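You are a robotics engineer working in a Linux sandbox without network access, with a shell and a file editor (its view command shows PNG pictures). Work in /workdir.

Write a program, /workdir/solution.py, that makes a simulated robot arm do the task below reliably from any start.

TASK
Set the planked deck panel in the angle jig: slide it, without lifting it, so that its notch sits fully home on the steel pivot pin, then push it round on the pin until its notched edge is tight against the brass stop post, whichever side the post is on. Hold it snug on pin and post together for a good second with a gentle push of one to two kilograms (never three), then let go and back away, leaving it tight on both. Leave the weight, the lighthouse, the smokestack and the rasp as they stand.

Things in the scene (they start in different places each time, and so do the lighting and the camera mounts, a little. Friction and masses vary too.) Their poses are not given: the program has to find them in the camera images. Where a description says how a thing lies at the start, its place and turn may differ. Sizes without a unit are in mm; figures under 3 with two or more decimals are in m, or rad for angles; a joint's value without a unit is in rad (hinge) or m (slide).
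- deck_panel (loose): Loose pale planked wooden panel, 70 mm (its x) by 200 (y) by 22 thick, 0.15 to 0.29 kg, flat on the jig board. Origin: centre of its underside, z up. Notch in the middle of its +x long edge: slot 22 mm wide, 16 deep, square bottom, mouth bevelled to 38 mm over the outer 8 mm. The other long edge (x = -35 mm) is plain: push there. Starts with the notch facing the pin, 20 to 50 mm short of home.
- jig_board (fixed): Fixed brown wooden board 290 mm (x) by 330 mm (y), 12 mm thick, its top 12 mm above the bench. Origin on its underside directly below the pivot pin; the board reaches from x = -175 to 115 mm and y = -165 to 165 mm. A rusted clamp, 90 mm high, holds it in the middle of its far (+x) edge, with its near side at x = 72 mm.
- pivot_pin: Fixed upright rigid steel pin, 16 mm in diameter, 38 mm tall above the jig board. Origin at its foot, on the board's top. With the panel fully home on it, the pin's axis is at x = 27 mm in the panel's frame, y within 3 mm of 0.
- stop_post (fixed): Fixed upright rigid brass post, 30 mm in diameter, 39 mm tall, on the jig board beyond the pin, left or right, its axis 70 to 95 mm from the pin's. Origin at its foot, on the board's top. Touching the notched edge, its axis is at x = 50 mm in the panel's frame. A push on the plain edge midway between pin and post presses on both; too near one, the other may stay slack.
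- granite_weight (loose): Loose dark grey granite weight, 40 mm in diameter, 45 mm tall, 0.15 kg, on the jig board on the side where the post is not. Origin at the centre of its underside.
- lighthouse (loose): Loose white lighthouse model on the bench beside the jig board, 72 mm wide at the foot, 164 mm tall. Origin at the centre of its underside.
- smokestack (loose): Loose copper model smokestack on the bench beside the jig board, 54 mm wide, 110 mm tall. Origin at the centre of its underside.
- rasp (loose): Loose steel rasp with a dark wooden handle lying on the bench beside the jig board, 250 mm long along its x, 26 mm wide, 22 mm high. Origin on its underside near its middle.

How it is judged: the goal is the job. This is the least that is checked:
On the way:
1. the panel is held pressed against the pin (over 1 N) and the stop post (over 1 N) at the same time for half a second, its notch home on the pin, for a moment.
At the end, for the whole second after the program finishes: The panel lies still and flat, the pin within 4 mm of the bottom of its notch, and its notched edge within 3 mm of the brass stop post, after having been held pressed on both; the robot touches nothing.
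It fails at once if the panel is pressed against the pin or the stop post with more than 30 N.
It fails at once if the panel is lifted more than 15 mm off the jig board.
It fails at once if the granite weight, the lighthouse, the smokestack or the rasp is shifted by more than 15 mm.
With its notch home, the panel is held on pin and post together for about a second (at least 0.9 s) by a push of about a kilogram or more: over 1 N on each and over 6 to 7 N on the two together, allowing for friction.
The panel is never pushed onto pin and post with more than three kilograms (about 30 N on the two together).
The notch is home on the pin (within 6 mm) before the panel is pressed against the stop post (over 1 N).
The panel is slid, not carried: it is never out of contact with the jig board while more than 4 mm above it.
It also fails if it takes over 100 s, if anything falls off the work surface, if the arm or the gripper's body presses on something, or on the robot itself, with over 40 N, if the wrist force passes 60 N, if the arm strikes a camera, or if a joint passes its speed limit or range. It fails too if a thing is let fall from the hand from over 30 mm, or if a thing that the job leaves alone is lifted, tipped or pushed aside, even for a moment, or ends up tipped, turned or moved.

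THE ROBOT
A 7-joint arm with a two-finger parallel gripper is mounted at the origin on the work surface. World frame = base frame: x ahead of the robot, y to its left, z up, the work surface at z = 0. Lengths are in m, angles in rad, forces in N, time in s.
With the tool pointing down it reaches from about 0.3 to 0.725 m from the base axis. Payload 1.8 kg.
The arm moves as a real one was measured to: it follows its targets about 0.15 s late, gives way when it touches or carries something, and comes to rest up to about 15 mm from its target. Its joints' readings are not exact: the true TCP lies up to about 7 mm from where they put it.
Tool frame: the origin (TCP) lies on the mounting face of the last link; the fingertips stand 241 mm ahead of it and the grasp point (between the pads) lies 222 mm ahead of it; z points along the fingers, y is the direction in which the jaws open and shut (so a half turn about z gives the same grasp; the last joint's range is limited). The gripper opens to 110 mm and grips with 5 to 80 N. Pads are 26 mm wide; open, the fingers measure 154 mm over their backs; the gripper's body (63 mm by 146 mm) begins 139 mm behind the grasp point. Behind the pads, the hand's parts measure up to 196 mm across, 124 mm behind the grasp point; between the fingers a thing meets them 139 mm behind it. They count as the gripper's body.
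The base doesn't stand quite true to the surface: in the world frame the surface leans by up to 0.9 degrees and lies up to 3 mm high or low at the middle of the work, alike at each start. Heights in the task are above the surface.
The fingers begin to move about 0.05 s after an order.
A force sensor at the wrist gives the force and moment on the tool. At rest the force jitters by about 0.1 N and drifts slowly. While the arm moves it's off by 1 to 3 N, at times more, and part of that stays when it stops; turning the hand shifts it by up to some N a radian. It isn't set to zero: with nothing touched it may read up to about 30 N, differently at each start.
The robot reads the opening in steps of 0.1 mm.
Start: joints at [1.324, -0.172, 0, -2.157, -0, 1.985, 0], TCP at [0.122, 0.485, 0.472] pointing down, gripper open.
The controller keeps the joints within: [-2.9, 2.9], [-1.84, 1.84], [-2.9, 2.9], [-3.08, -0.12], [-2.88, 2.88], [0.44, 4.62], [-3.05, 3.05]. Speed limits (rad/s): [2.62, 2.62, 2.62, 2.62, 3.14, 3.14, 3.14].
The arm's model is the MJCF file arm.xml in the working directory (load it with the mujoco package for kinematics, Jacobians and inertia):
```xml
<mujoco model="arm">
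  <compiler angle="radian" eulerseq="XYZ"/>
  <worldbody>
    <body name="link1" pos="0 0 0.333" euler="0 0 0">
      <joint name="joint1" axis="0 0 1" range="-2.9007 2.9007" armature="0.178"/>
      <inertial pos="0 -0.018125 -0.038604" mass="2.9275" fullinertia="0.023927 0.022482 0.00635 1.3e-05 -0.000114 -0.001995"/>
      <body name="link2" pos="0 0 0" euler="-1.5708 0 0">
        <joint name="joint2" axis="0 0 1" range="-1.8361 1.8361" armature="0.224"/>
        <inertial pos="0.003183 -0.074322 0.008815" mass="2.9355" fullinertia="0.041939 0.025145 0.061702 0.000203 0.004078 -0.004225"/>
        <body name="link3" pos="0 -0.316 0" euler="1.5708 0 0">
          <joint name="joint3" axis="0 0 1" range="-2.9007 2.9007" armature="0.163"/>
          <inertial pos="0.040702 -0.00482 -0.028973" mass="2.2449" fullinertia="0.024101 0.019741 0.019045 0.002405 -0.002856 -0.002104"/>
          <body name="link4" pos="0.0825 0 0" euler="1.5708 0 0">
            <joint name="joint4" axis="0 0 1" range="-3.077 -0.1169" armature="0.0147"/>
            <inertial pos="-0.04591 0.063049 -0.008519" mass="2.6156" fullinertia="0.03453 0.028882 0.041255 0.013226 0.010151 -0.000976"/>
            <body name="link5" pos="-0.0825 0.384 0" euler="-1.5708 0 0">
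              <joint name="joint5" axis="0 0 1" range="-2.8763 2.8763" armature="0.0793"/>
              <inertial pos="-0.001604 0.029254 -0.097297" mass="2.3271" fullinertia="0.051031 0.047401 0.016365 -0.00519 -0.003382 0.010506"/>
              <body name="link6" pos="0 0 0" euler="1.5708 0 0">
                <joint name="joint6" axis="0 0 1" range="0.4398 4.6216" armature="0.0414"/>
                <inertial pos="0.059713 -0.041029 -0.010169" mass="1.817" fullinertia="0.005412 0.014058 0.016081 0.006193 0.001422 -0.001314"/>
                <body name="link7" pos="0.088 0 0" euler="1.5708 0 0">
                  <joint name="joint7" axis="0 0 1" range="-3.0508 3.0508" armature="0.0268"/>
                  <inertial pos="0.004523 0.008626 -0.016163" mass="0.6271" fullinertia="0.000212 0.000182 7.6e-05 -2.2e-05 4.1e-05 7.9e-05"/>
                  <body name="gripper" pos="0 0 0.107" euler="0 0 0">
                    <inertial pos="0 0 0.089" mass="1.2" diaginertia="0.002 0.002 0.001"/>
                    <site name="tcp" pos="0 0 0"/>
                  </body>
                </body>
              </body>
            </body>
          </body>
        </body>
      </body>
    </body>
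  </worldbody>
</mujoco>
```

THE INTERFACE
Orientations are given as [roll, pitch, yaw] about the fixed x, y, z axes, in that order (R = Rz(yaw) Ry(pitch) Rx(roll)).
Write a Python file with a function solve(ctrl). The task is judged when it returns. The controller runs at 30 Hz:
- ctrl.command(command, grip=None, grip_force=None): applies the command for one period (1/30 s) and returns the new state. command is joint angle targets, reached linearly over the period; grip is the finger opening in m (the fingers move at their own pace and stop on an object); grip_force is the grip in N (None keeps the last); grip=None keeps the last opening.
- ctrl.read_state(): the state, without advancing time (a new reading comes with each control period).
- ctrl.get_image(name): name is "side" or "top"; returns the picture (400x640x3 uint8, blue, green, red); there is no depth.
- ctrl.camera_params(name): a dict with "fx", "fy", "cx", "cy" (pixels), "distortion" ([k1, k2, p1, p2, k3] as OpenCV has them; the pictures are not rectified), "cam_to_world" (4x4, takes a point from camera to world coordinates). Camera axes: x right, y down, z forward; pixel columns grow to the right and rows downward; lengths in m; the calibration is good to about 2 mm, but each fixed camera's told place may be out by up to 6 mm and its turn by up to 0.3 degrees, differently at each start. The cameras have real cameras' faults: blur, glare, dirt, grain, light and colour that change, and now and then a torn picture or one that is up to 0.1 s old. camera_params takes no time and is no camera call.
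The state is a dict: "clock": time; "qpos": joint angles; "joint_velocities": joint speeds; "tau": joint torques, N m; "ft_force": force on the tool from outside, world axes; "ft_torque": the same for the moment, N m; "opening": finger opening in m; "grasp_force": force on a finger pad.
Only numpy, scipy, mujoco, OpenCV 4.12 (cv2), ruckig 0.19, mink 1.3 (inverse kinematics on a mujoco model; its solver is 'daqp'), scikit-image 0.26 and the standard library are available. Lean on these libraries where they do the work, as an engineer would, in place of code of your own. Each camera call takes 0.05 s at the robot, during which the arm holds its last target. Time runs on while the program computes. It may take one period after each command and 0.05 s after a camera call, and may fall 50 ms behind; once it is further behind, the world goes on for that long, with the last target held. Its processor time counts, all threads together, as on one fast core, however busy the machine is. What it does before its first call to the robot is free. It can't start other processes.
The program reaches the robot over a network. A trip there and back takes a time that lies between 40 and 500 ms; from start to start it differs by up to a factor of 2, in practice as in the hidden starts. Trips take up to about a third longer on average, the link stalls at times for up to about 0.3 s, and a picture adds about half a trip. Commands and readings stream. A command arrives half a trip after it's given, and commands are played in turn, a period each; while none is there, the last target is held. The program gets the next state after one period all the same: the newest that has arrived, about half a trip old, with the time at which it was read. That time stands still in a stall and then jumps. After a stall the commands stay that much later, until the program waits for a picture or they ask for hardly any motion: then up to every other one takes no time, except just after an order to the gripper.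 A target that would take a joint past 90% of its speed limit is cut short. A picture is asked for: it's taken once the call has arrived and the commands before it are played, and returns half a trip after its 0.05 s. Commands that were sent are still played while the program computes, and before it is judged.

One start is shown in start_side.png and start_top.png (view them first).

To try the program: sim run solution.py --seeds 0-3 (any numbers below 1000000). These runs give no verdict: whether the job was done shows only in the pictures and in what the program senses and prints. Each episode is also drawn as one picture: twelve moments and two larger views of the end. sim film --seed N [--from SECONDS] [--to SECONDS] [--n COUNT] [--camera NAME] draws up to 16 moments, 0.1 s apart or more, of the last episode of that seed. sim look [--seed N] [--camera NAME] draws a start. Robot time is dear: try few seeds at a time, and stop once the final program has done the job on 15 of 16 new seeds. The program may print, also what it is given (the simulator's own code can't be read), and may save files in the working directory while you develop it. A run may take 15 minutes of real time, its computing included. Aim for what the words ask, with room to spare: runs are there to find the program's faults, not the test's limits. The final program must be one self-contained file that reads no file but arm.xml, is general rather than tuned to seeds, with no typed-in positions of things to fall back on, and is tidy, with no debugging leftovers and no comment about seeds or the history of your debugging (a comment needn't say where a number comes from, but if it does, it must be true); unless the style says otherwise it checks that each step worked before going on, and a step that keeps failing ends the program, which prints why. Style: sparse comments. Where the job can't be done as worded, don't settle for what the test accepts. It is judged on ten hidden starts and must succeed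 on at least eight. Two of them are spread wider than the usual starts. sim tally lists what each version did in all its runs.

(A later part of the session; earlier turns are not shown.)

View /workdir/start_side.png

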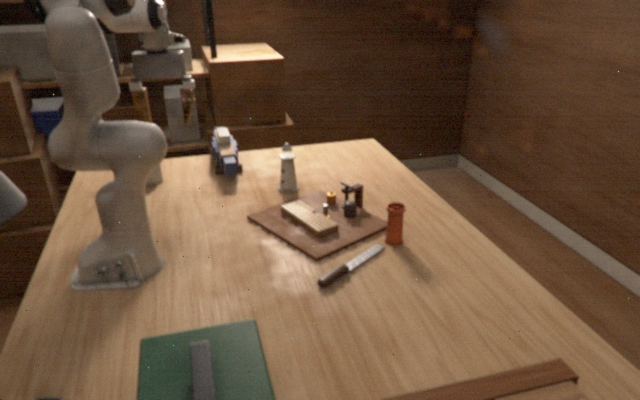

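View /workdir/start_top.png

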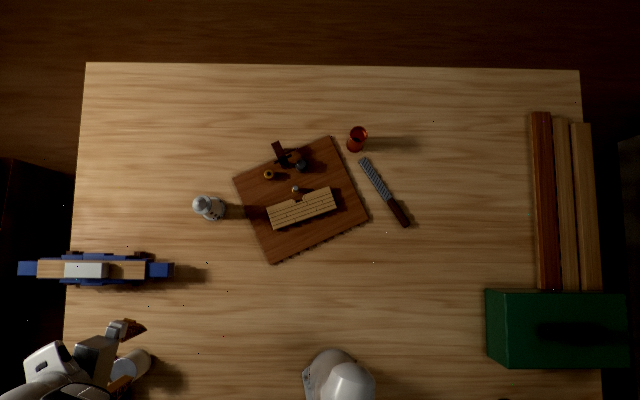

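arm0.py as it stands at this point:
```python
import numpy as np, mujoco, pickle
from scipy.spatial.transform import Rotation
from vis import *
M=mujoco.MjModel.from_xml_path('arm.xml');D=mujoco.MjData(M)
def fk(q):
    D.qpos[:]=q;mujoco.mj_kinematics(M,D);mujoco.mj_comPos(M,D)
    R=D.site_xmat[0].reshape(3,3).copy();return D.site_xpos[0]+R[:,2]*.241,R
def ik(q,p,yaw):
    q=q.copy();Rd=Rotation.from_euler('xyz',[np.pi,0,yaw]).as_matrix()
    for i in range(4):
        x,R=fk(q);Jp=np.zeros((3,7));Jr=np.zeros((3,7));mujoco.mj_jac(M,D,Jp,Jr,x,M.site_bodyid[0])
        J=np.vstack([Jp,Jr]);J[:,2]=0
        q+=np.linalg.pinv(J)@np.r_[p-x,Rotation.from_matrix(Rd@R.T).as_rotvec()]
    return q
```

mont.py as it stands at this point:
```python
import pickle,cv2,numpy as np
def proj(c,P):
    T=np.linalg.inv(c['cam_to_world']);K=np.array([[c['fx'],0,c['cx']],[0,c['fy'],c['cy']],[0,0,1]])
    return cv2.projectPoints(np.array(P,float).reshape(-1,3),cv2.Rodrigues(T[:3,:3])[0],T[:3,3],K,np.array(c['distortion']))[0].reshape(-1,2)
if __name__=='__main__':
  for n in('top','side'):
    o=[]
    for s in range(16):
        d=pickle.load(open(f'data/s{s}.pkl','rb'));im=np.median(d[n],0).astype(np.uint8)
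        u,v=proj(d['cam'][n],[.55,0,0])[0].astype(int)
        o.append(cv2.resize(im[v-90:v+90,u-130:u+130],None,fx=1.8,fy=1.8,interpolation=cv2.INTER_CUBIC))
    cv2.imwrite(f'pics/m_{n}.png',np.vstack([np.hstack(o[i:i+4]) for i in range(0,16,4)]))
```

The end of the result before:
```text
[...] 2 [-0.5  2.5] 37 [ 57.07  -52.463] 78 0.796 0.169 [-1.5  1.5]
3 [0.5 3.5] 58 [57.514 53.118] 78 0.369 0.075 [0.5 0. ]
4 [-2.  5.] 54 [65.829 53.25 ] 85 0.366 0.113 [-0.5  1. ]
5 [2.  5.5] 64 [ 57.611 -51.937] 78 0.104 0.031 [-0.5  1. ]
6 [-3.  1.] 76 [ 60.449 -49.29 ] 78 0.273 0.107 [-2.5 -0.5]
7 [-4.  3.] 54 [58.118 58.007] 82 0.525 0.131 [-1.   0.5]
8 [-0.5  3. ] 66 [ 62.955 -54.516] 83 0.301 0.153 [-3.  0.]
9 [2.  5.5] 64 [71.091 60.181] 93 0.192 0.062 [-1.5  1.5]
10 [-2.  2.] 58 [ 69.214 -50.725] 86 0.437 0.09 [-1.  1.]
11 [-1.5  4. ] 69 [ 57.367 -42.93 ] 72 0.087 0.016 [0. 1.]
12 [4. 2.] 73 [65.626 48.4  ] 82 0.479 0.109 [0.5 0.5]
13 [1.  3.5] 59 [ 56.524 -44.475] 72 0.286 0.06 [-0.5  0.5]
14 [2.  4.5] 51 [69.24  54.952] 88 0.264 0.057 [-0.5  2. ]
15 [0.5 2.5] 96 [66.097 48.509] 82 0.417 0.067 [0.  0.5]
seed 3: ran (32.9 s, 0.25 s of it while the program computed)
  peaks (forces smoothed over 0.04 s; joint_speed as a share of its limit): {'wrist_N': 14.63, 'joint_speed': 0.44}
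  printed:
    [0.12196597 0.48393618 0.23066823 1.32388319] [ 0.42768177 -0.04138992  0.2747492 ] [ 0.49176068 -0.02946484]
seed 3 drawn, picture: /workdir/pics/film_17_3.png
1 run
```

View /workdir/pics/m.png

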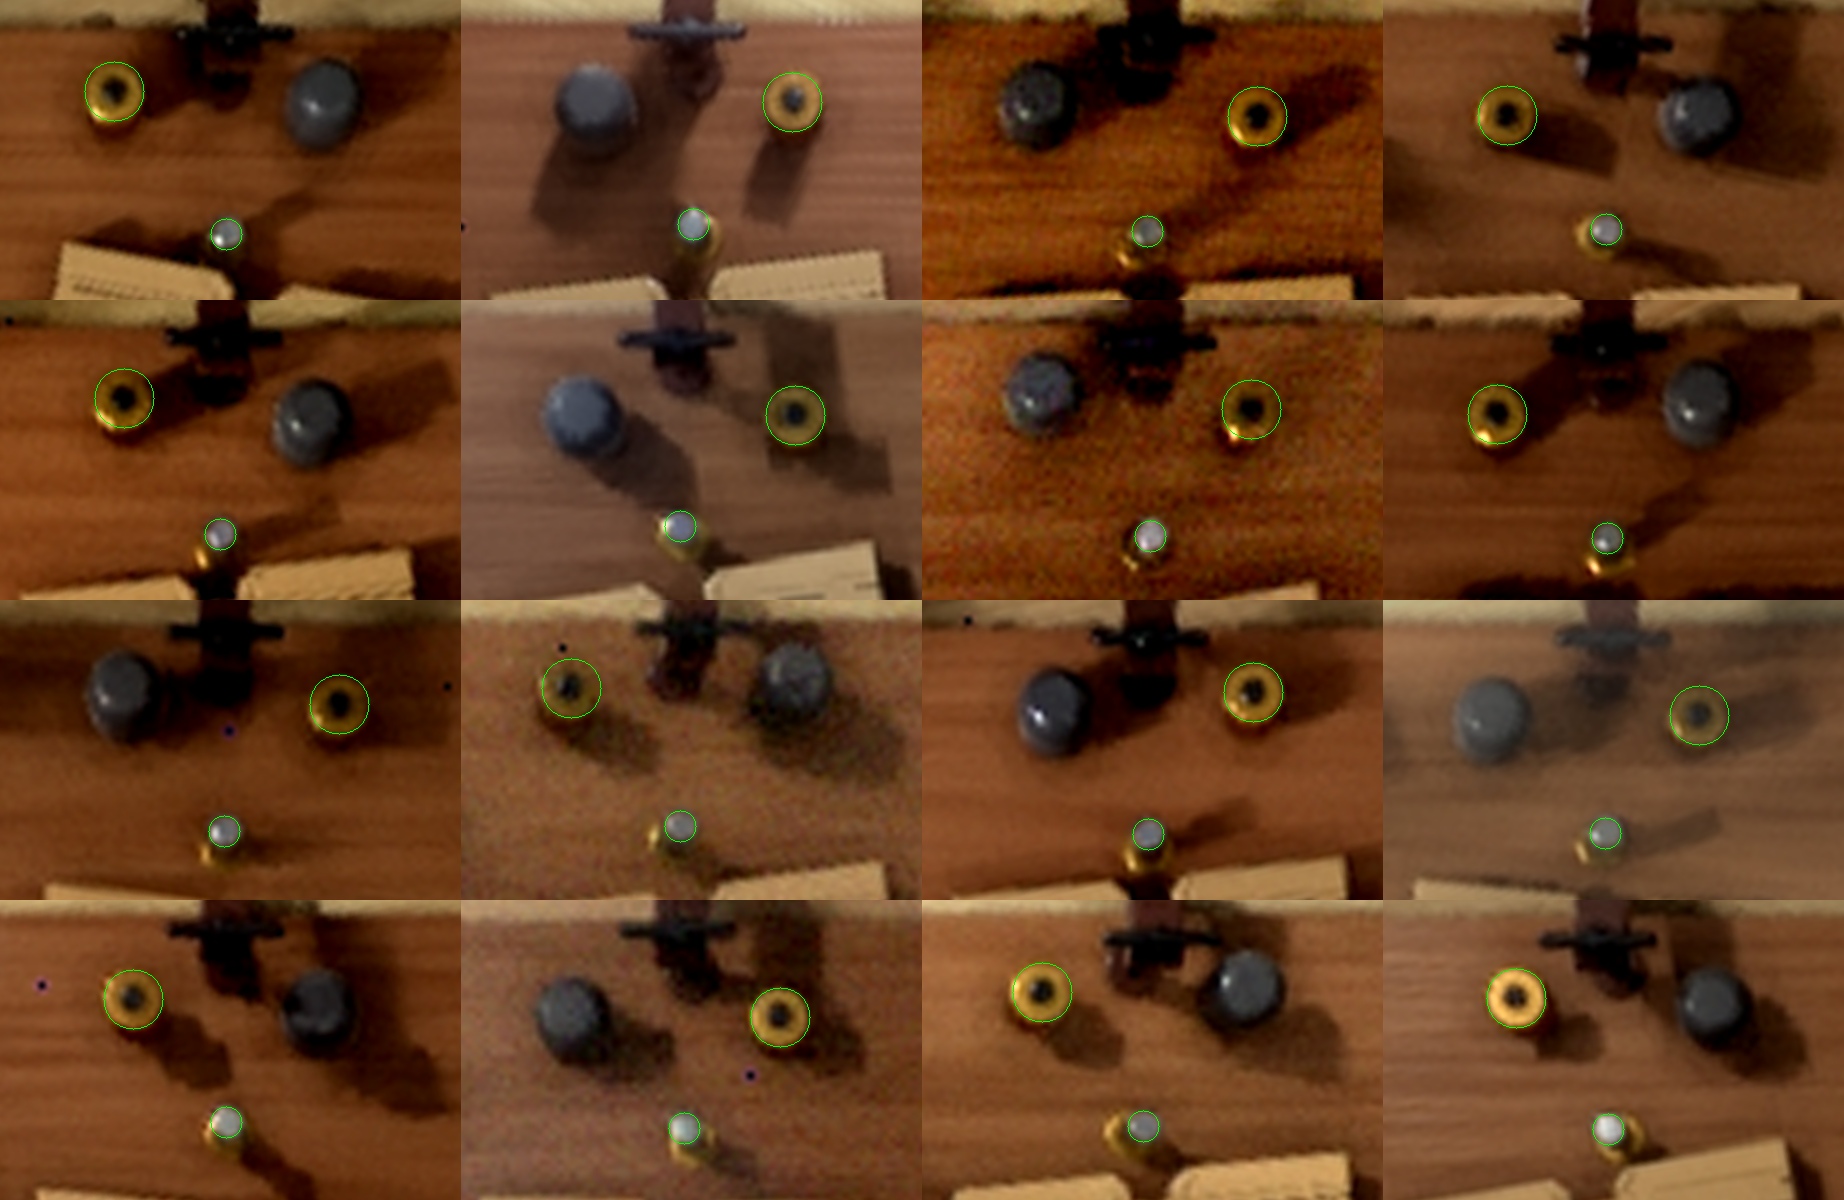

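View /workdir/pics/film_17_3.png

```bash
cd /workdir; cat > an.py <<'E'
from arm0 import *
np.set_printoptions(precision=1,suppress=True,linewidth=200,floatmode='fixed',sign=' ')
L,p,pin,ims=pickle.load(open('data/probe.pkl','rb'))
f0=[l for l in L if l[0]=='rest'][-1][3]
for i,(tag,x,q,s) in enumerate(L):
    if i%8==0 and i>130:
        X,R=fk(s['qpos']);r=rot(p[2])
        f=s['ft_force']-f0['ft_force'];m=s['ft_torque']-f0['ft_torque']
        print(f"{tag:6}{s['clock']:6.2f}",np.r_[to_local(p,x[:2]),x[2]]*1e3,np.r_[to_local(p,X[:2]),X[2]]*1e3,'F',np.r_[f[:2]@r,f[2]],'M',np.r_[m[:2]@r,m[2]]*100,'dq',(s['qpos']-q)*1e3)
from mont import proj
cv2.imwrite('pics/m.png',np.hstack([cv2.resize(ims[2][80:300,200:420],None,fx=4,fy=4,interpolation=cv2.INTER_CUBIC),cv2.resize(ims[3][80:300,200:420],None,fx=4,fy=4,interpolation=cv2.INTER_CUBIC)]))
E
python an.py
```

View /workdir/pics/m.png

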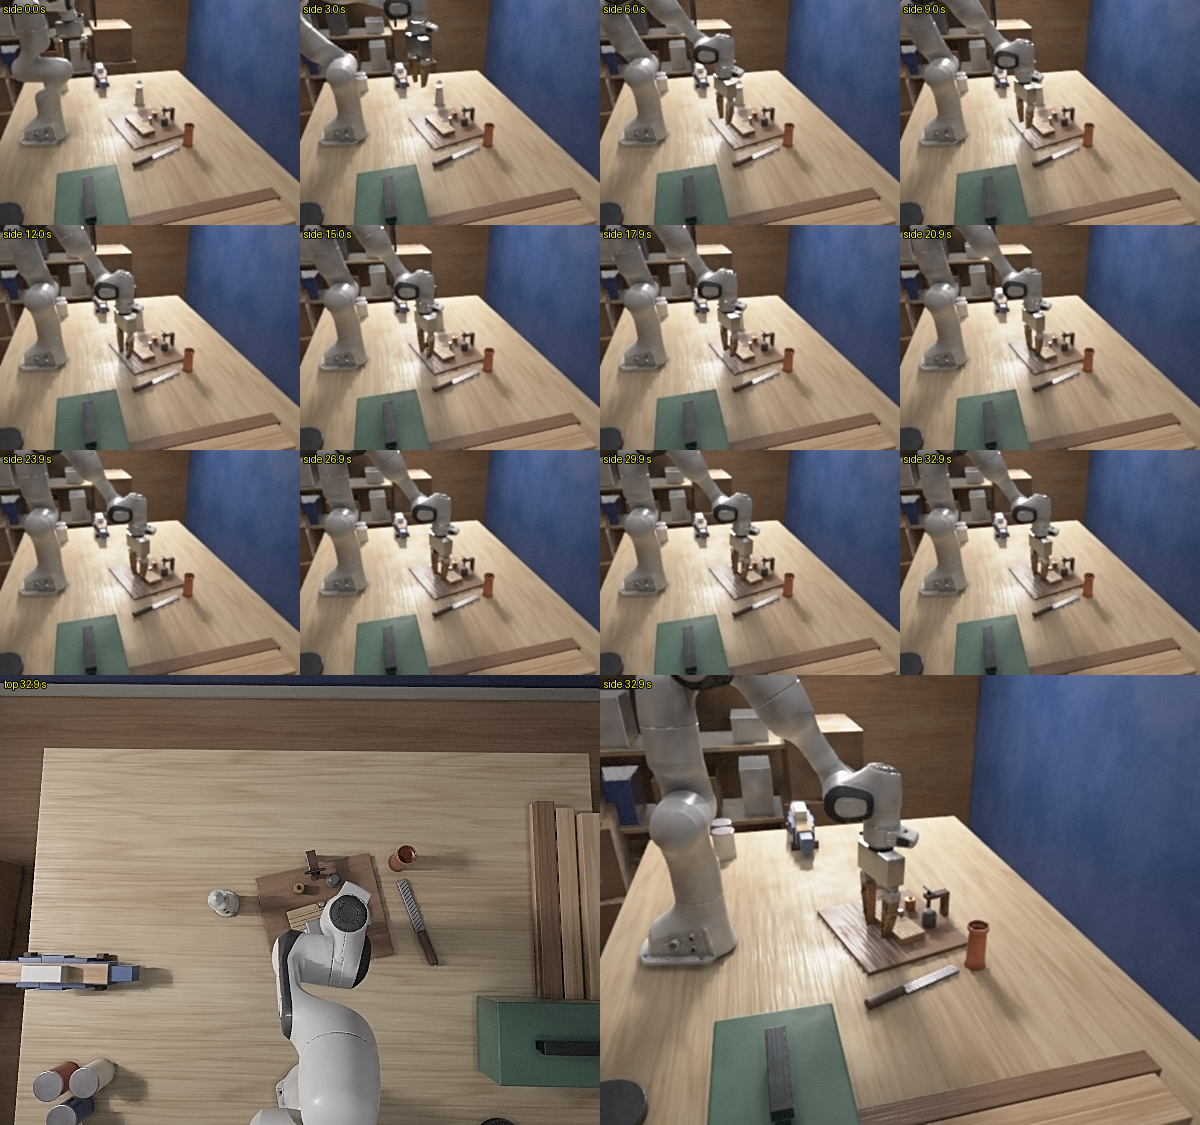

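```text
m       4.94 [-75.0   0.0  73.6] [-81.7   5.1 101.4] F [-0.9  0.4 -0.7] M [ 0.2 -0.5  0.1] dq [  20.2  -74.8  -18.0   27.9   -8.0 -121.8   17.8]
m       5.21 [-75.0   0.0  61.0] [-80.8   4.5  72.3] F [-0.5 -0.2 -0.6] M [ 1.1 -0.3  0.1] dq [ 19.8 -37.5 -18.0   8.4  -7.9 -63.5  17.9]
rest    5.47 [-75.0   0.0  60.0] [-79.4   3.7  61.4] F [-0.0  0.1 -0.3] M [-0.7 -1.7  0.9] dq [ 19.7  -6.7 -18.0   3.2  -8.0 -26.7  17.9]
rest    5.73 [-75.0   0.0  60.0] [-78.7   3.4  60.9] F [-0.0 -0.0  0.2] M [ 0.7 -0.1 -0.9] dq [ 19.7  -4.6 -18.0   3.3  -8.0 -22.9  17.8]
rest    6.00 [-75.0   0.0  60.0] [-78.7   3.4  60.9] F [-0.1  0.0  0.1] M [ 0.1  0.1  0.4] dq [ 19.7  -4.6 -17.9   3.3  -7.9 -22.9  17.9]
rest    6.28 [-75.0   0.0  60.0] [-78.7   3.4  60.9] F [ 0.0 -0.1 -0.0] M [-0.0 -0.4  0.4] dq [ 19.7  -4.6 -17.9   3.2  -7.9 -22.9  17.9]
down    6.54 [-75.0   0.0  58.3] [-78.7   3.4  60.9] F [ 0.0 -0.0  0.1] M [ 0.3 -1.7  0.6] dq [ 19.7  -9.2 -18.0   4.6  -8.0 -28.9  17.8]
down    6.80 [-75.0   0.0  55.7] [-78.7   3.4  60.4] F [-0.0 -0.0  0.2] M [-0.2  0.0 -0.2] dq [ 19.7 -16.3 -17.9   5.0  -7.9 -35.4  17.8]
down    7.08 [-75.0   0.0  53.0] [-79.0   3.6  57.7] F [-0.2 -0.2  0.2] M [ 0.9  0.0 -0.4] dq [ 19.7 -17.7 -18.0   3.5  -8.0 -34.8  17.9]
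down    7.32 [-75.0   0.0  50.3] [-78.9   3.5  55.2] F [-0.3 -0.0 -0.0] M [-0.0  0.0  0.4] dq [ 19.7 -17.8 -18.0   4.0  -8.0 -35.6  17.9]
down    7.61 [-75.0   0.0  47.7] [-78.9   3.5  52.5] F [-0.2 -0.1  0.1] M [ 0.0 -0.6 -0.1] dq [ 19.7 -17.8 -17.9   4.1  -7.9 -36.0  17.9]
down    7.87 [-75.0   0.0  45.0] [-78.9   3.5  50.3] F [-0.2 -0.2  0.2] M [ 0.8 -0.4  0.8] dq [ 19.7 -19.5 -18.0   4.0  -7.9 -37.4  17.8]
down    8.12 [-75.0   0.0  42.3] [-78.9   3.4  47.7] F [-0.2 -0.2  0.3] M [ 0.2  0.1 -0.5] dq [ 19.7 -19.8 -17.9   4.0  -7.9 -37.6  17.8]
down    8.40 [-75.0   0.0  39.7] [-78.9   3.4  44.9] F [-0.3 -0.3  0.2] M [ 0.4 -0.4  0.8] dq [ 19.7 -19.7 -18.0   3.9  -8.0 -37.4  17.9]
down    8.67 [-75.0   0.0  37.0] [-78.9   3.4  42.3] F [-0.1  0.1  0.1] M [ 0.4  0.4  0.2] dq [ 19.6 -19.9 -17.9   3.8  -7.9 -37.6  17.9]
down    8.94 [-75.0   0.0  34.3] [-78.9   3.4  39.5] F [ 0.0  0.1 -0.0] M [ 1.0 -0.7 -0.2] dq [ 19.7 -19.8 -17.9   3.6  -8.0 -37.4  17.8]
down    9.21 [-75.0   0.0  31.7] [-78.8   3.3  36.9] F [-0.2  0.1  0.2] M [ 1.1  0.0  0.5] dq [ 19.7 -20.0 -18.0   3.5  -8.0 -37.5  17.9]
down    9.47 [-75.0   0.0  29.0] [-78.8   3.3  34.3] F [-0.3 -0.1  0.2] M [ 0.5 -0.2  0.1] dq [ 19.7 -20.5 -17.9   3.5  -7.9 -38.0  17.9]
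down    9.74 [-75.0   0.0  26.3] [-78.8   3.3  31.6] F [-0.1 -0.2  0.3] M [ 0.2  0.5 -0.5] dq [ 19.7 -20.5 -18.0   3.3  -8.0 -37.8  17.9]
down   10.00 [-75.0   0.0  23.7] [-78.9   3.3  29.0] F [-0.2 -0.0  0.0] M [ 0.2 -0.6  0.4] dq [ 19.6 -20.9 -17.9   3.2  -7.9 -38.3  17.9]
down   10.28 [-75.0   0.0  21.0] [-78.8   3.3  26.3] F [-0.0 -0.3  0.1] M [ 0.3 -0.8  0.6] dq [ 19.7 -20.9 -18.0   3.1  -8.0 -38.1  17.9]
down   10.53 [-75.0   0.0  18.3] [-78.8   3.2  23.7] F [-0.2  0.1  0.2] M [ 1.0 -0.5 -0.1] dq [ 19.6 -21.3 -17.9   3.1  -7.9 -38.5  17.8]
down   10.80 [-75.0   0.0  15.7] [-78.8   3.2  21.1] F [-0.2  0.1  0.1] M [ 0.9  0.3 -0.1] dq [ 19.6 -21.5 -17.9   3.0  -8.0 -38.6  17.9]
down   11.07 [-75.0   0.0  13.0] [-78.8   3.2  18.4] F [-0.1  0.2 -0.1] M [ 1.2 -0.3  0.4] dq [ 19.7 -21.5 -17.9   2.8  -7.9 -38.4  17.8]
down   11.32 [-75.0   0.0  10.3] [-78.8   3.1  15.9] F [-0.3  0.0 -0.2] M [ 1.1  0.2  0.2] dq [ 19.6 -22.2 -17.9   2.8  -7.9 -39.1  17.9]
down   11.60 [-75.0   0.0   7.7] [-78.8   3.1  13.1] F [-0.2 -0.0 -0.1] M [ 0.9  0.2  0.6] dq [ 19.7 -22.1 -17.9   2.7  -8.0 -38.9  17.9]
down   11.86 [-75.0   0.0   5.0] [-78.7   3.0  10.8] F [-0.8  0.5  2.4] M [ 8.1 24.3 -2.3] dq [ 19.6 -23.0 -18.0   2.7  -8.0 -39.7  17.9]
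down   12.13 [-75.0   0.0   2.3] [-78.6   3.0  10.5] F [-1.4  0.8  5.0] M [12.5 48.3 -4.3] dq [ 19.7 -31.7 -17.9   2.5  -7.9 -47.5  17.9]
rest2  12.39 [-75.0   0.0   0.7] [-78.6   3.0  10.2] F [-2.3  1.4  8.4] M [22.1 81.3 -6.6] dq [ 19.6 -37.2 -17.9   1.6  -8.0 -50.8  17.9]
rest2  12.67 [-75.0   0.0   0.7] [-78.6   3.0  10.0] F [-3.0  1.7 10.4] M [ 30.5 102.4  -6.6] dq [ 19.6 -37.1 -17.9   0.9  -7.9 -49.4  17.9]
rest2  12.94 [-75.0   0.0   0.7] [-78.5   3.0  10.0] F [-2.9  1.7 10.4] M [ 29.6 101.8  -6.7] dq [ 19.7 -37.1 -17.9   0.9  -8.0 -49.4  17.9]
up     13.21 [-75.0   0.0   1.6] [-78.6   3.0  10.0] F [-2.9  1.7 10.5] M [ 30.5 101.9  -6.6] dq [ 19.6 -33.8 -17.9   0.7  -8.0 -46.0  17.9]
up     13.47 [-75.0   0.0   7.7] [-78.5   3.0  10.0] F [-2.9  1.7 10.4] M [ 29.6 101.8  -7.3] dq [ 19.6 -12.8 -18.0  -0.6  -8.0 -23.6  17.9]
up     13.74 [-75.0   0.0  14.7] [-78.3   2.9  10.2] F [-3.7  1.9  8.3] M [ 44.4 124.1  -9.7] dq [ 19.7  10.9 -17.9  -2.3  -7.9   2.4  17.9]
up     14.01 [-75.0   0.0  16.7] [-77.1   2.3  11.2] F [-0.5  0.3  0.4] M [ 4.2  8.8  0.4] dq [ 19.5  15.7 -18.0  -1.9  -7.9   9.6  17.9]
rest3  14.27 [-75.0   0.0  16.7] [-75.4   1.4  12.2] F [-0.2  0.3 -0.0] M [ 1.8  1.7 -0.0] dq [ 19.5  15.8 -17.9   1.1  -8.0   9.6  17.8]
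rest3  14.53 [-75.0   0.0  16.7] [-75.4   1.4  12.2] F [-0.2  0.2  0.0] M [ 1.9  1.5  0.2] dq [ 19.5  15.8 -18.0   1.0  -8.0   9.6  17.9]
push   15.29 [-74.2  -0.1  16.7] [-75.4   1.5  12.2] F [-0.1  0.2  0.1] M [ 2.2  1.5  0.6] dq [ 18.9  13.5 -18.0  -1.3  -7.9   9.7  17.2]
push   15.56 [-72.1  -0.5  16.7] [-74.9   1.2  12.5] F [-0.0  0.1 -0.0] M [ 1.6  1.8  0.6] dq [ 17.3   7.5 -17.9  -6.7  -8.0  10.0  15.5]
push   15.82 [-70.0  -0.8  16.7] [-72.9   0.4  13.6] F [ 0.1 -0.1  0.0] M [ 1.6  2.7 -0.2] dq [ 15.5   1.6 -17.4  -9.7  -8.0  10.4  13.9]
push   16.08 [-67.9  -1.1  16.7] [-71.1  -0.1  14.6] F [-0.2  0.1 -0.5] M [ 2.8  4.0  0.3] dq [ 13.9  -4.3 -16.4 -13.1  -7.9  10.9  12.2]
push   16.36 [-65.8  -1.4  16.7] [-69.1  -0.7  15.7] F [-0.3 -0.2  0.1] M [ 3.6  4.8  0.3] dq [ 12.3 -10.1 -15.4 -16.2  -7.9  11.3  10.6]
push   16.62 [-63.7  -1.8  16.7] [-67.2  -1.3  16.8] F [-0.2  0.2  0.1] M [ 3.1  4.9 -0.0] dq [ 10.6 -16.0 -14.4 -19.5  -7.9  11.8   9.0]
push   16.89 [-61.6  -2.1  16.7] [-65.3  -1.9  17.9] F [-0.4  0.3 -0.3] M [ 4.0  5.4  0.9] dq [  9.1 -21.5 -13.4 -22.6  -7.9  12.4   7.4]
push   17.16 [-59.5  -2.4  16.7] [-63.3  -2.5  18.1] F [ 0.1  0.2 -0.1] M [ 3.7  5.3 -0.3] dq [  7.5 -22.9 -12.3 -23.7  -8.0  12.9   5.8]
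push   17.41 [-57.3  -2.8  16.7] [-61.4  -3.1  17.9] F [-0.1  0.1  0.1] M [ 4.3  4.9  0.7] dq [  5.9 -22.5 -11.4 -24.0  -8.0  13.5   4.2]
push   17.68 [-55.2  -3.1  16.7] [-59.3  -3.8  17.9] F [ 0.1  0.0  0.3] M [ 3.8  5.5 -0.3] dq [  4.4 -22.1 -10.4 -23.8  -7.9  14.2   2.7]
push   17.95 [-53.1  -3.4  16.7] [-57.2  -4.4  17.9] F [-0.1  0.2  0.1] M [ 4.2  5.3  1.0] dq [  2.9 -22.0  -9.4 -24.0  -8.0  14.9   1.2]
push   18.22 [-51.0  -3.7  16.7] [-55.1  -5.0  17.9] F [ 0.2 -0.4  0.2] M [ 3.2  5.6  0.3] dq [  1.3 -21.8  -8.4 -24.2  -8.0  15.7  -0.4]
push   18.49 [-48.9  -4.1  16.7] [-53.0  -5.7  17.9] F [ 0.1 -0.2  0.2] M [ 4.1  5.4  0.3] dq [ -0.1 -21.5  -7.3 -24.2  -7.9  16.4  -1.8]
push   18.74 [-46.8  -4.4  16.7] [-51.0  -6.3  17.9] F [-0.1  0.2 -0.1] M [ 3.9  5.8 -0.3] dq [ -1.6 -21.7  -6.4 -24.8  -8.0  17.2  -3.3]
push   19.02 [-44.7  -4.7  16.7] [-48.8  -6.9  17.9] F [-0.0 -0.1  0.1] M [ 4.6  5.8  0.2] dq [ -3.1 -21.2  -5.3 -24.6  -8.0  18.1  -4.8]
push   19.29 [-42.6  -5.0  16.7] [-46.7  -7.6  17.9] F [-0.1 -0.1  0.1] M [ 3.5  6.0  0.2] dq [ -4.6 -21.1  -4.3 -24.9  -8.0  18.9  -6.2]
push   19.55 [-40.5  -5.4  16.7] [-44.6  -8.2  17.8] F [ 0.2 -0.1  0.1] M [ 3.8  5.5  0.3] dq [ -6.0 -21.1  -3.4 -25.3  -8.0  19.8  -7.6]
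push   19.82 [-38.4  -5.7  16.7] [-43.0  -8.6  17.6] F [-0.4 -0.2  0.3] M [ 3.2 22.7 -2.1] dq [ -6.9 -21.3  -3.1 -26.5  -8.0  20.8  -9.1]
push   20.08 [-36.3  -6.0  16.7] [-40.8  -9.1  17.7] F [-0.6  0.2  0.3] M [ 2.7 24.0 -0.6] dq [ -7.1 -21.5  -3.2 -26.9  -8.0  21.7 -10.4]
push   20.36 [-34.2  -6.4  16.7] [-38.6  -9.4  17.6] F [-1.0  0.4  0.3] M [  7.7  27.4   1.7] dq [ -6.9 -21.5  -3.2 -27.4  -8.0  22.7 -11.8]
push   20.61 [-32.1  -6.7  16.7] [-36.5  -9.7  17.6] F [-0.5  0.3  0.6] M [  8.4  27.1   0.5] dq [ -6.9 -21.8  -3.1 -28.2  -8.0  23.8 -13.2]
push   20.89 [-29.9  -7.0  16.7] [-34.1 -10.2  17.6] F [-0.6  0.1  0.6] M [  9.1  27.2   1.3] dq [ -6.8 -21.3  -3.1 -28.0  -8.0  24.8 -14.6]
push   21.16 [-27.8  -7.3  16.7] [-31.9 -10.6  17.5] F [-0.6  0.2  0.4] M [  9.1  27.3   1.1] dq [ -6.9 -21.1  -3.1 -28.3  -8.0  25.9 -15.9]
push   21.42 [-25.7  -7.7  16.7] [-29.7 -11.1  17.5] F [-0.6  0.2  0.5] M [  8.8  26.9   1.2] dq [ -6.9 -21.2  -3.1 -28.8  -8.0  27.0 -17.1]
push   21.69 [-23.6  -8.0  16.7] [-27.4 -11.5  17.5] F [-0.6  0.2  0.7] M [  8.8  28.5   1.1] dq [ -6.8 -20.8  -3.1 -28.9  -8.0  28.2 -17.2]
push   21.94 [-21.5  -8.3  16.7] [-25.2 -11.8  17.5] F [-0.7  0.3  0.5] M [  8.8  27.5   1.7] dq [ -6.8 -21.0  -3.1 -29.6  -8.0  29.4 -17.3]
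push   22.22 [-19.4  -8.7  16.7] [-23.0 -12.2  17.5] F [-0.8  0.1  0.3] M [  9.7  28.7   0.7] dq [ -6.8 -20.7  -3.0 -29.6  -8.0  30.2 -17.2]
push   22.48 [-17.3  -9.0  16.7] [-20.9 -12.5  17.5] F [-0.9  0.3  0.6] M [  9.4  29.1   1.7] dq [ -6.8 -21.0  -3.0 -29.9  -8.0  30.2 -17.1]
push   22.76 [-15.2  -9.3  16.7] [-18.7 -12.9  17.5] F [-0.4  0.3  0.5] M [  8.9  28.2   2.2] dq [ -6.6 -20.7  -3.0 -29.5  -8.0  30.2 -17.0]
push   23.02 [-13.1  -9.6  16.7] [-16.7 -13.2  17.5] F [-0.3  0.0  0.3] M [  9.2  28.6   1.1] dq [ -6.6 -20.7  -2.9 -29.8  -8.0  30.3 -17.0]
push   23.28 [-11.0 -10.0  16.7] [-14.6 -13.5  17.5] F [-0.3  0.2  0.4] M [  8.8  27.9   1.5] dq [ -6.6 -20.7  -2.9 -29.8  -8.0  30.2 -16.9]
push   23.55 [ -8.9 -10.3  16.7] [-12.5 -13.8  17.5] F [-0.4  0.2  0.4] M [  9.5  28.0   1.8] dq [ -6.5 -20.7  -2.9 -29.9  -8.0  30.4 -16.9]
push   23.82 [ -6.8 -10.6  16.7] [-10.4 -14.2  17.6] F [-0.6  0.4  0.5] M [  9.1  28.9   1.4] dq [ -6.5 -20.7  -2.8 -29.9  -8.0  30.4 -16.9]
push   24.09 [ -4.6 -11.0  16.7] [ -8.2 -14.5  17.5] F [-0.5  0.3  0.4] M [  9.1  28.7   1.1] dq [ -6.5 -20.5  -2.7 -29.8  -8.0  30.4 -16.7]
push   24.35 [ -2.5 -11.3  16.7] [ -6.2 -14.8  17.5] F [-0.5  0.4  0.4] M [  9.0  28.1   1.7] dq [ -6.4 -20.6  -2.7 -30.1  -8.0  30.5 -16.7]
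push   24.62 [ -0.4 -11.6  16.7] [ -4.5 -15.0  17.5] F [-1.2  0.1  0.7] M [  5.0  48.9   2.4] dq [ -6.6 -20.6  -2.7 -30.0  -8.0  29.3 -16.9]
push   24.89 [  1.7 -11.9  16.7] [ -4.4 -15.1  17.4] F [-2.4  0.1  1.1] M [  4.7  82.9   3.8] dq [ -7.7 -22.8  -2.7 -31.8  -8.0  24.6 -18.1]
push   25.15 [  3.8 -12.3  16.7] [ -4.4 -15.1  17.4] F [-3.3  0.2  1.7] M [   2.0  116.8    4.8] dq [ -8.8 -25.3  -2.7 -33.7  -8.0  20.0 -19.2]
push   25.42 [  5.9 -12.6  16.7] [ -4.4 -15.1  17.3] F [-4.4  0.2  2.1] M [   2.2  149.4    6.3] dq [ -9.9 -27.6  -2.7 -35.4  -8.0  15.0 -20.3]
push   25.69 [  8.0 -12.9  16.7] [ -4.3 -15.1  17.3] F [-5.6 -0.2  2.8] M [ -1.9 186.0   6.8] dq [-10.9 -29.8  -2.7 -37.0  -8.0  10.0 -21.3]
push   25.96 [ 10.1 -13.3  16.7] [ -4.3 -15.1  17.3] F [-6.7 -0.3  3.1] M [ -4.5 220.2   8.7] dq [-12.0 -32.0  -2.7 -38.6  -8.0   5.1 -22.3]
push   26.23 [ 12.2 -13.6  16.7] [ -4.2 -15.1  17.3] F [-7.6 -0.2  3.7] M [ -7.8 255.1   9.2] dq [-13.0 -34.3  -2.7 -40.3  -8.0   0.2 -23.2]
push   26.48 [ 14.3 -13.9  16.7] [ -4.2 -15.1  17.3] F [-8.6 -0.3  4.1] M [ -9.7 288.6  10.6] dq [-14.1 -36.5  -2.7 -42.2  -8.0  -4.4 -24.0]
push   26.75 [ 16.4 -14.2  16.7] [ -4.2 -15.1  17.2] F [-9.6 -0.5  4.4] M [-16.3 320.7  12.1] dq [-15.1 -38.6  -2.7 -43.8  -8.0  -9.4 -24.8]
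push   27.02 [ 18.5 -14.6  16.7] [ -4.2 -15.1  17.2] F [-10.8  -0.6   4.8] M [-18.7 357.2  13.8] dq [-16.1 -40.6  -2.7 -45.2  -8.0 -14.5 -25.6]
push   27.28 [ 20.6 -14.9  16.7] [ -4.2 -15.1  17.2] F [-11.9  -0.6   5.3] M [-19.6 391.0  15.1] dq [-17.2 -42.7  -2.7 -47.1  -8.0 -19.1 -26.5]
rest4  27.56 [ 22.0 -15.1  16.7] [ -4.2 -15.1  17.2] F [-12.9  -0.7   5.6] M [-22.9 425.6  17.3] dq [-17.8 -42.7  -2.7 -46.0  -8.0 -24.7 -26.7]
rest4  27.82 [ 22.0 -15.1  16.7] [ -4.2 -15.1  17.2] F [-13.3  -0.9   6.2] M [-23.0 436.8  17.7] dq [-17.8 -40.6  -2.7 -42.4  -8.0 -29.3 -26.6]
rest4  28.09 [ 22.0 -15.1  16.7] [ -4.2 -15.1  17.2] F [-13.3  -0.9   6.1] M [-23.8 435.5  17.6] dq [-17.8 -40.5  -2.7 -42.3  -8.0 -29.4 -26.6]
rest4  28.36 [ 22.0 -15.1  16.7] [ -4.2 -15.1  17.1] F [-13.4  -0.9   6.1] M [-23.8 435.4  16.8] dq [-17.7 -40.5  -2.7 -42.3  -8.0 -29.5 -26.6]
back   28.98 [ 21.8 -15.1  16.7] [ -4.2 -15.1  17.1] F [-13.4  -0.9   6.0] M [-23.7 435.6  18.8] dq [-17.7 -40.2  -2.7 -41.8  -8.0 -29.6 -26.5]
back   29.23 [ 20.2 -14.8  16.7] [ -4.2 -15.1  17.1] F [-13.2  -0.9   6.0] M [-24.4 432.9  17.7] dq [-16.8 -36.3  -2.7 -36.6  -8.0 -30.9 -25.7]
back   29.50 [ 16.2 -14.2  16.7] [ -4.2 -15.0  17.1] F [-12.8  -1.1   5.9] M [-30.4 417.2  18.2] dq [-14.8 -26.5  -2.6 -23.5  -8.0 -34.3 -23.6]
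back   29.77 [ 10.4 -13.3  16.7] [ -4.4 -15.0  17.0] F [-10.6  -1.7   5.3] M [-49.3 345.9  15.6] dq [-11.7 -12.5  -2.7  -5.3  -8.0 -38.8 -20.5]
back   30.04 [  4.4 -12.4  16.7] [ -4.9 -14.7  16.7] F [-4.6 -1.4  2.1] M [-43.9 150.4   5.4] dq [ -8.5   2.2  -2.7  12.9  -8.0 -43.3 -17.1]
back   30.31 [ -0.2 -11.7  16.7] [ -5.2 -14.4  15.5] F [-1.9 -0.5  0.9] M [-9.5 50.6 -0.2] dq [ -5.5  13.4  -2.7  22.3  -8.0 -38.5 -14.1]
back   30.56 [ -2.4 -11.3  16.7] [ -5.4 -14.1  13.9] F [-0.2 -0.2  0.0] M [ 0.2  2.0 -0.5] dq [ -3.8  18.9  -2.6  21.7  -8.0 -27.1 -12.7]
rest5  30.84 [ -2.7 -11.3  16.7] [ -5.9 -13.8  13.0] F [ 0.1  0.2  0.2] M [ 1.0 -2.5  0.5] dq [ -3.7  19.7  -2.6  18.8  -8.0 -21.8 -12.5]
rest5  31.10 [ -2.7 -11.3  16.7] [ -6.0 -13.8  12.8] F [-0.0  0.1  0.3] M [ 0.5 -3.2  0.9] dq [ -3.7  19.8  -2.6  18.3  -8.0 -21.1 -12.5]
rest5  31.38 [ -2.7 -11.3  16.7] [ -6.0 -13.8  12.9] F [ 0.0  0.1  0.3] M [ 1.0 -3.0 -0.2] dq [ -3.7  19.7  -2.6  18.3  -8.0 -21.1 -12.5]
```

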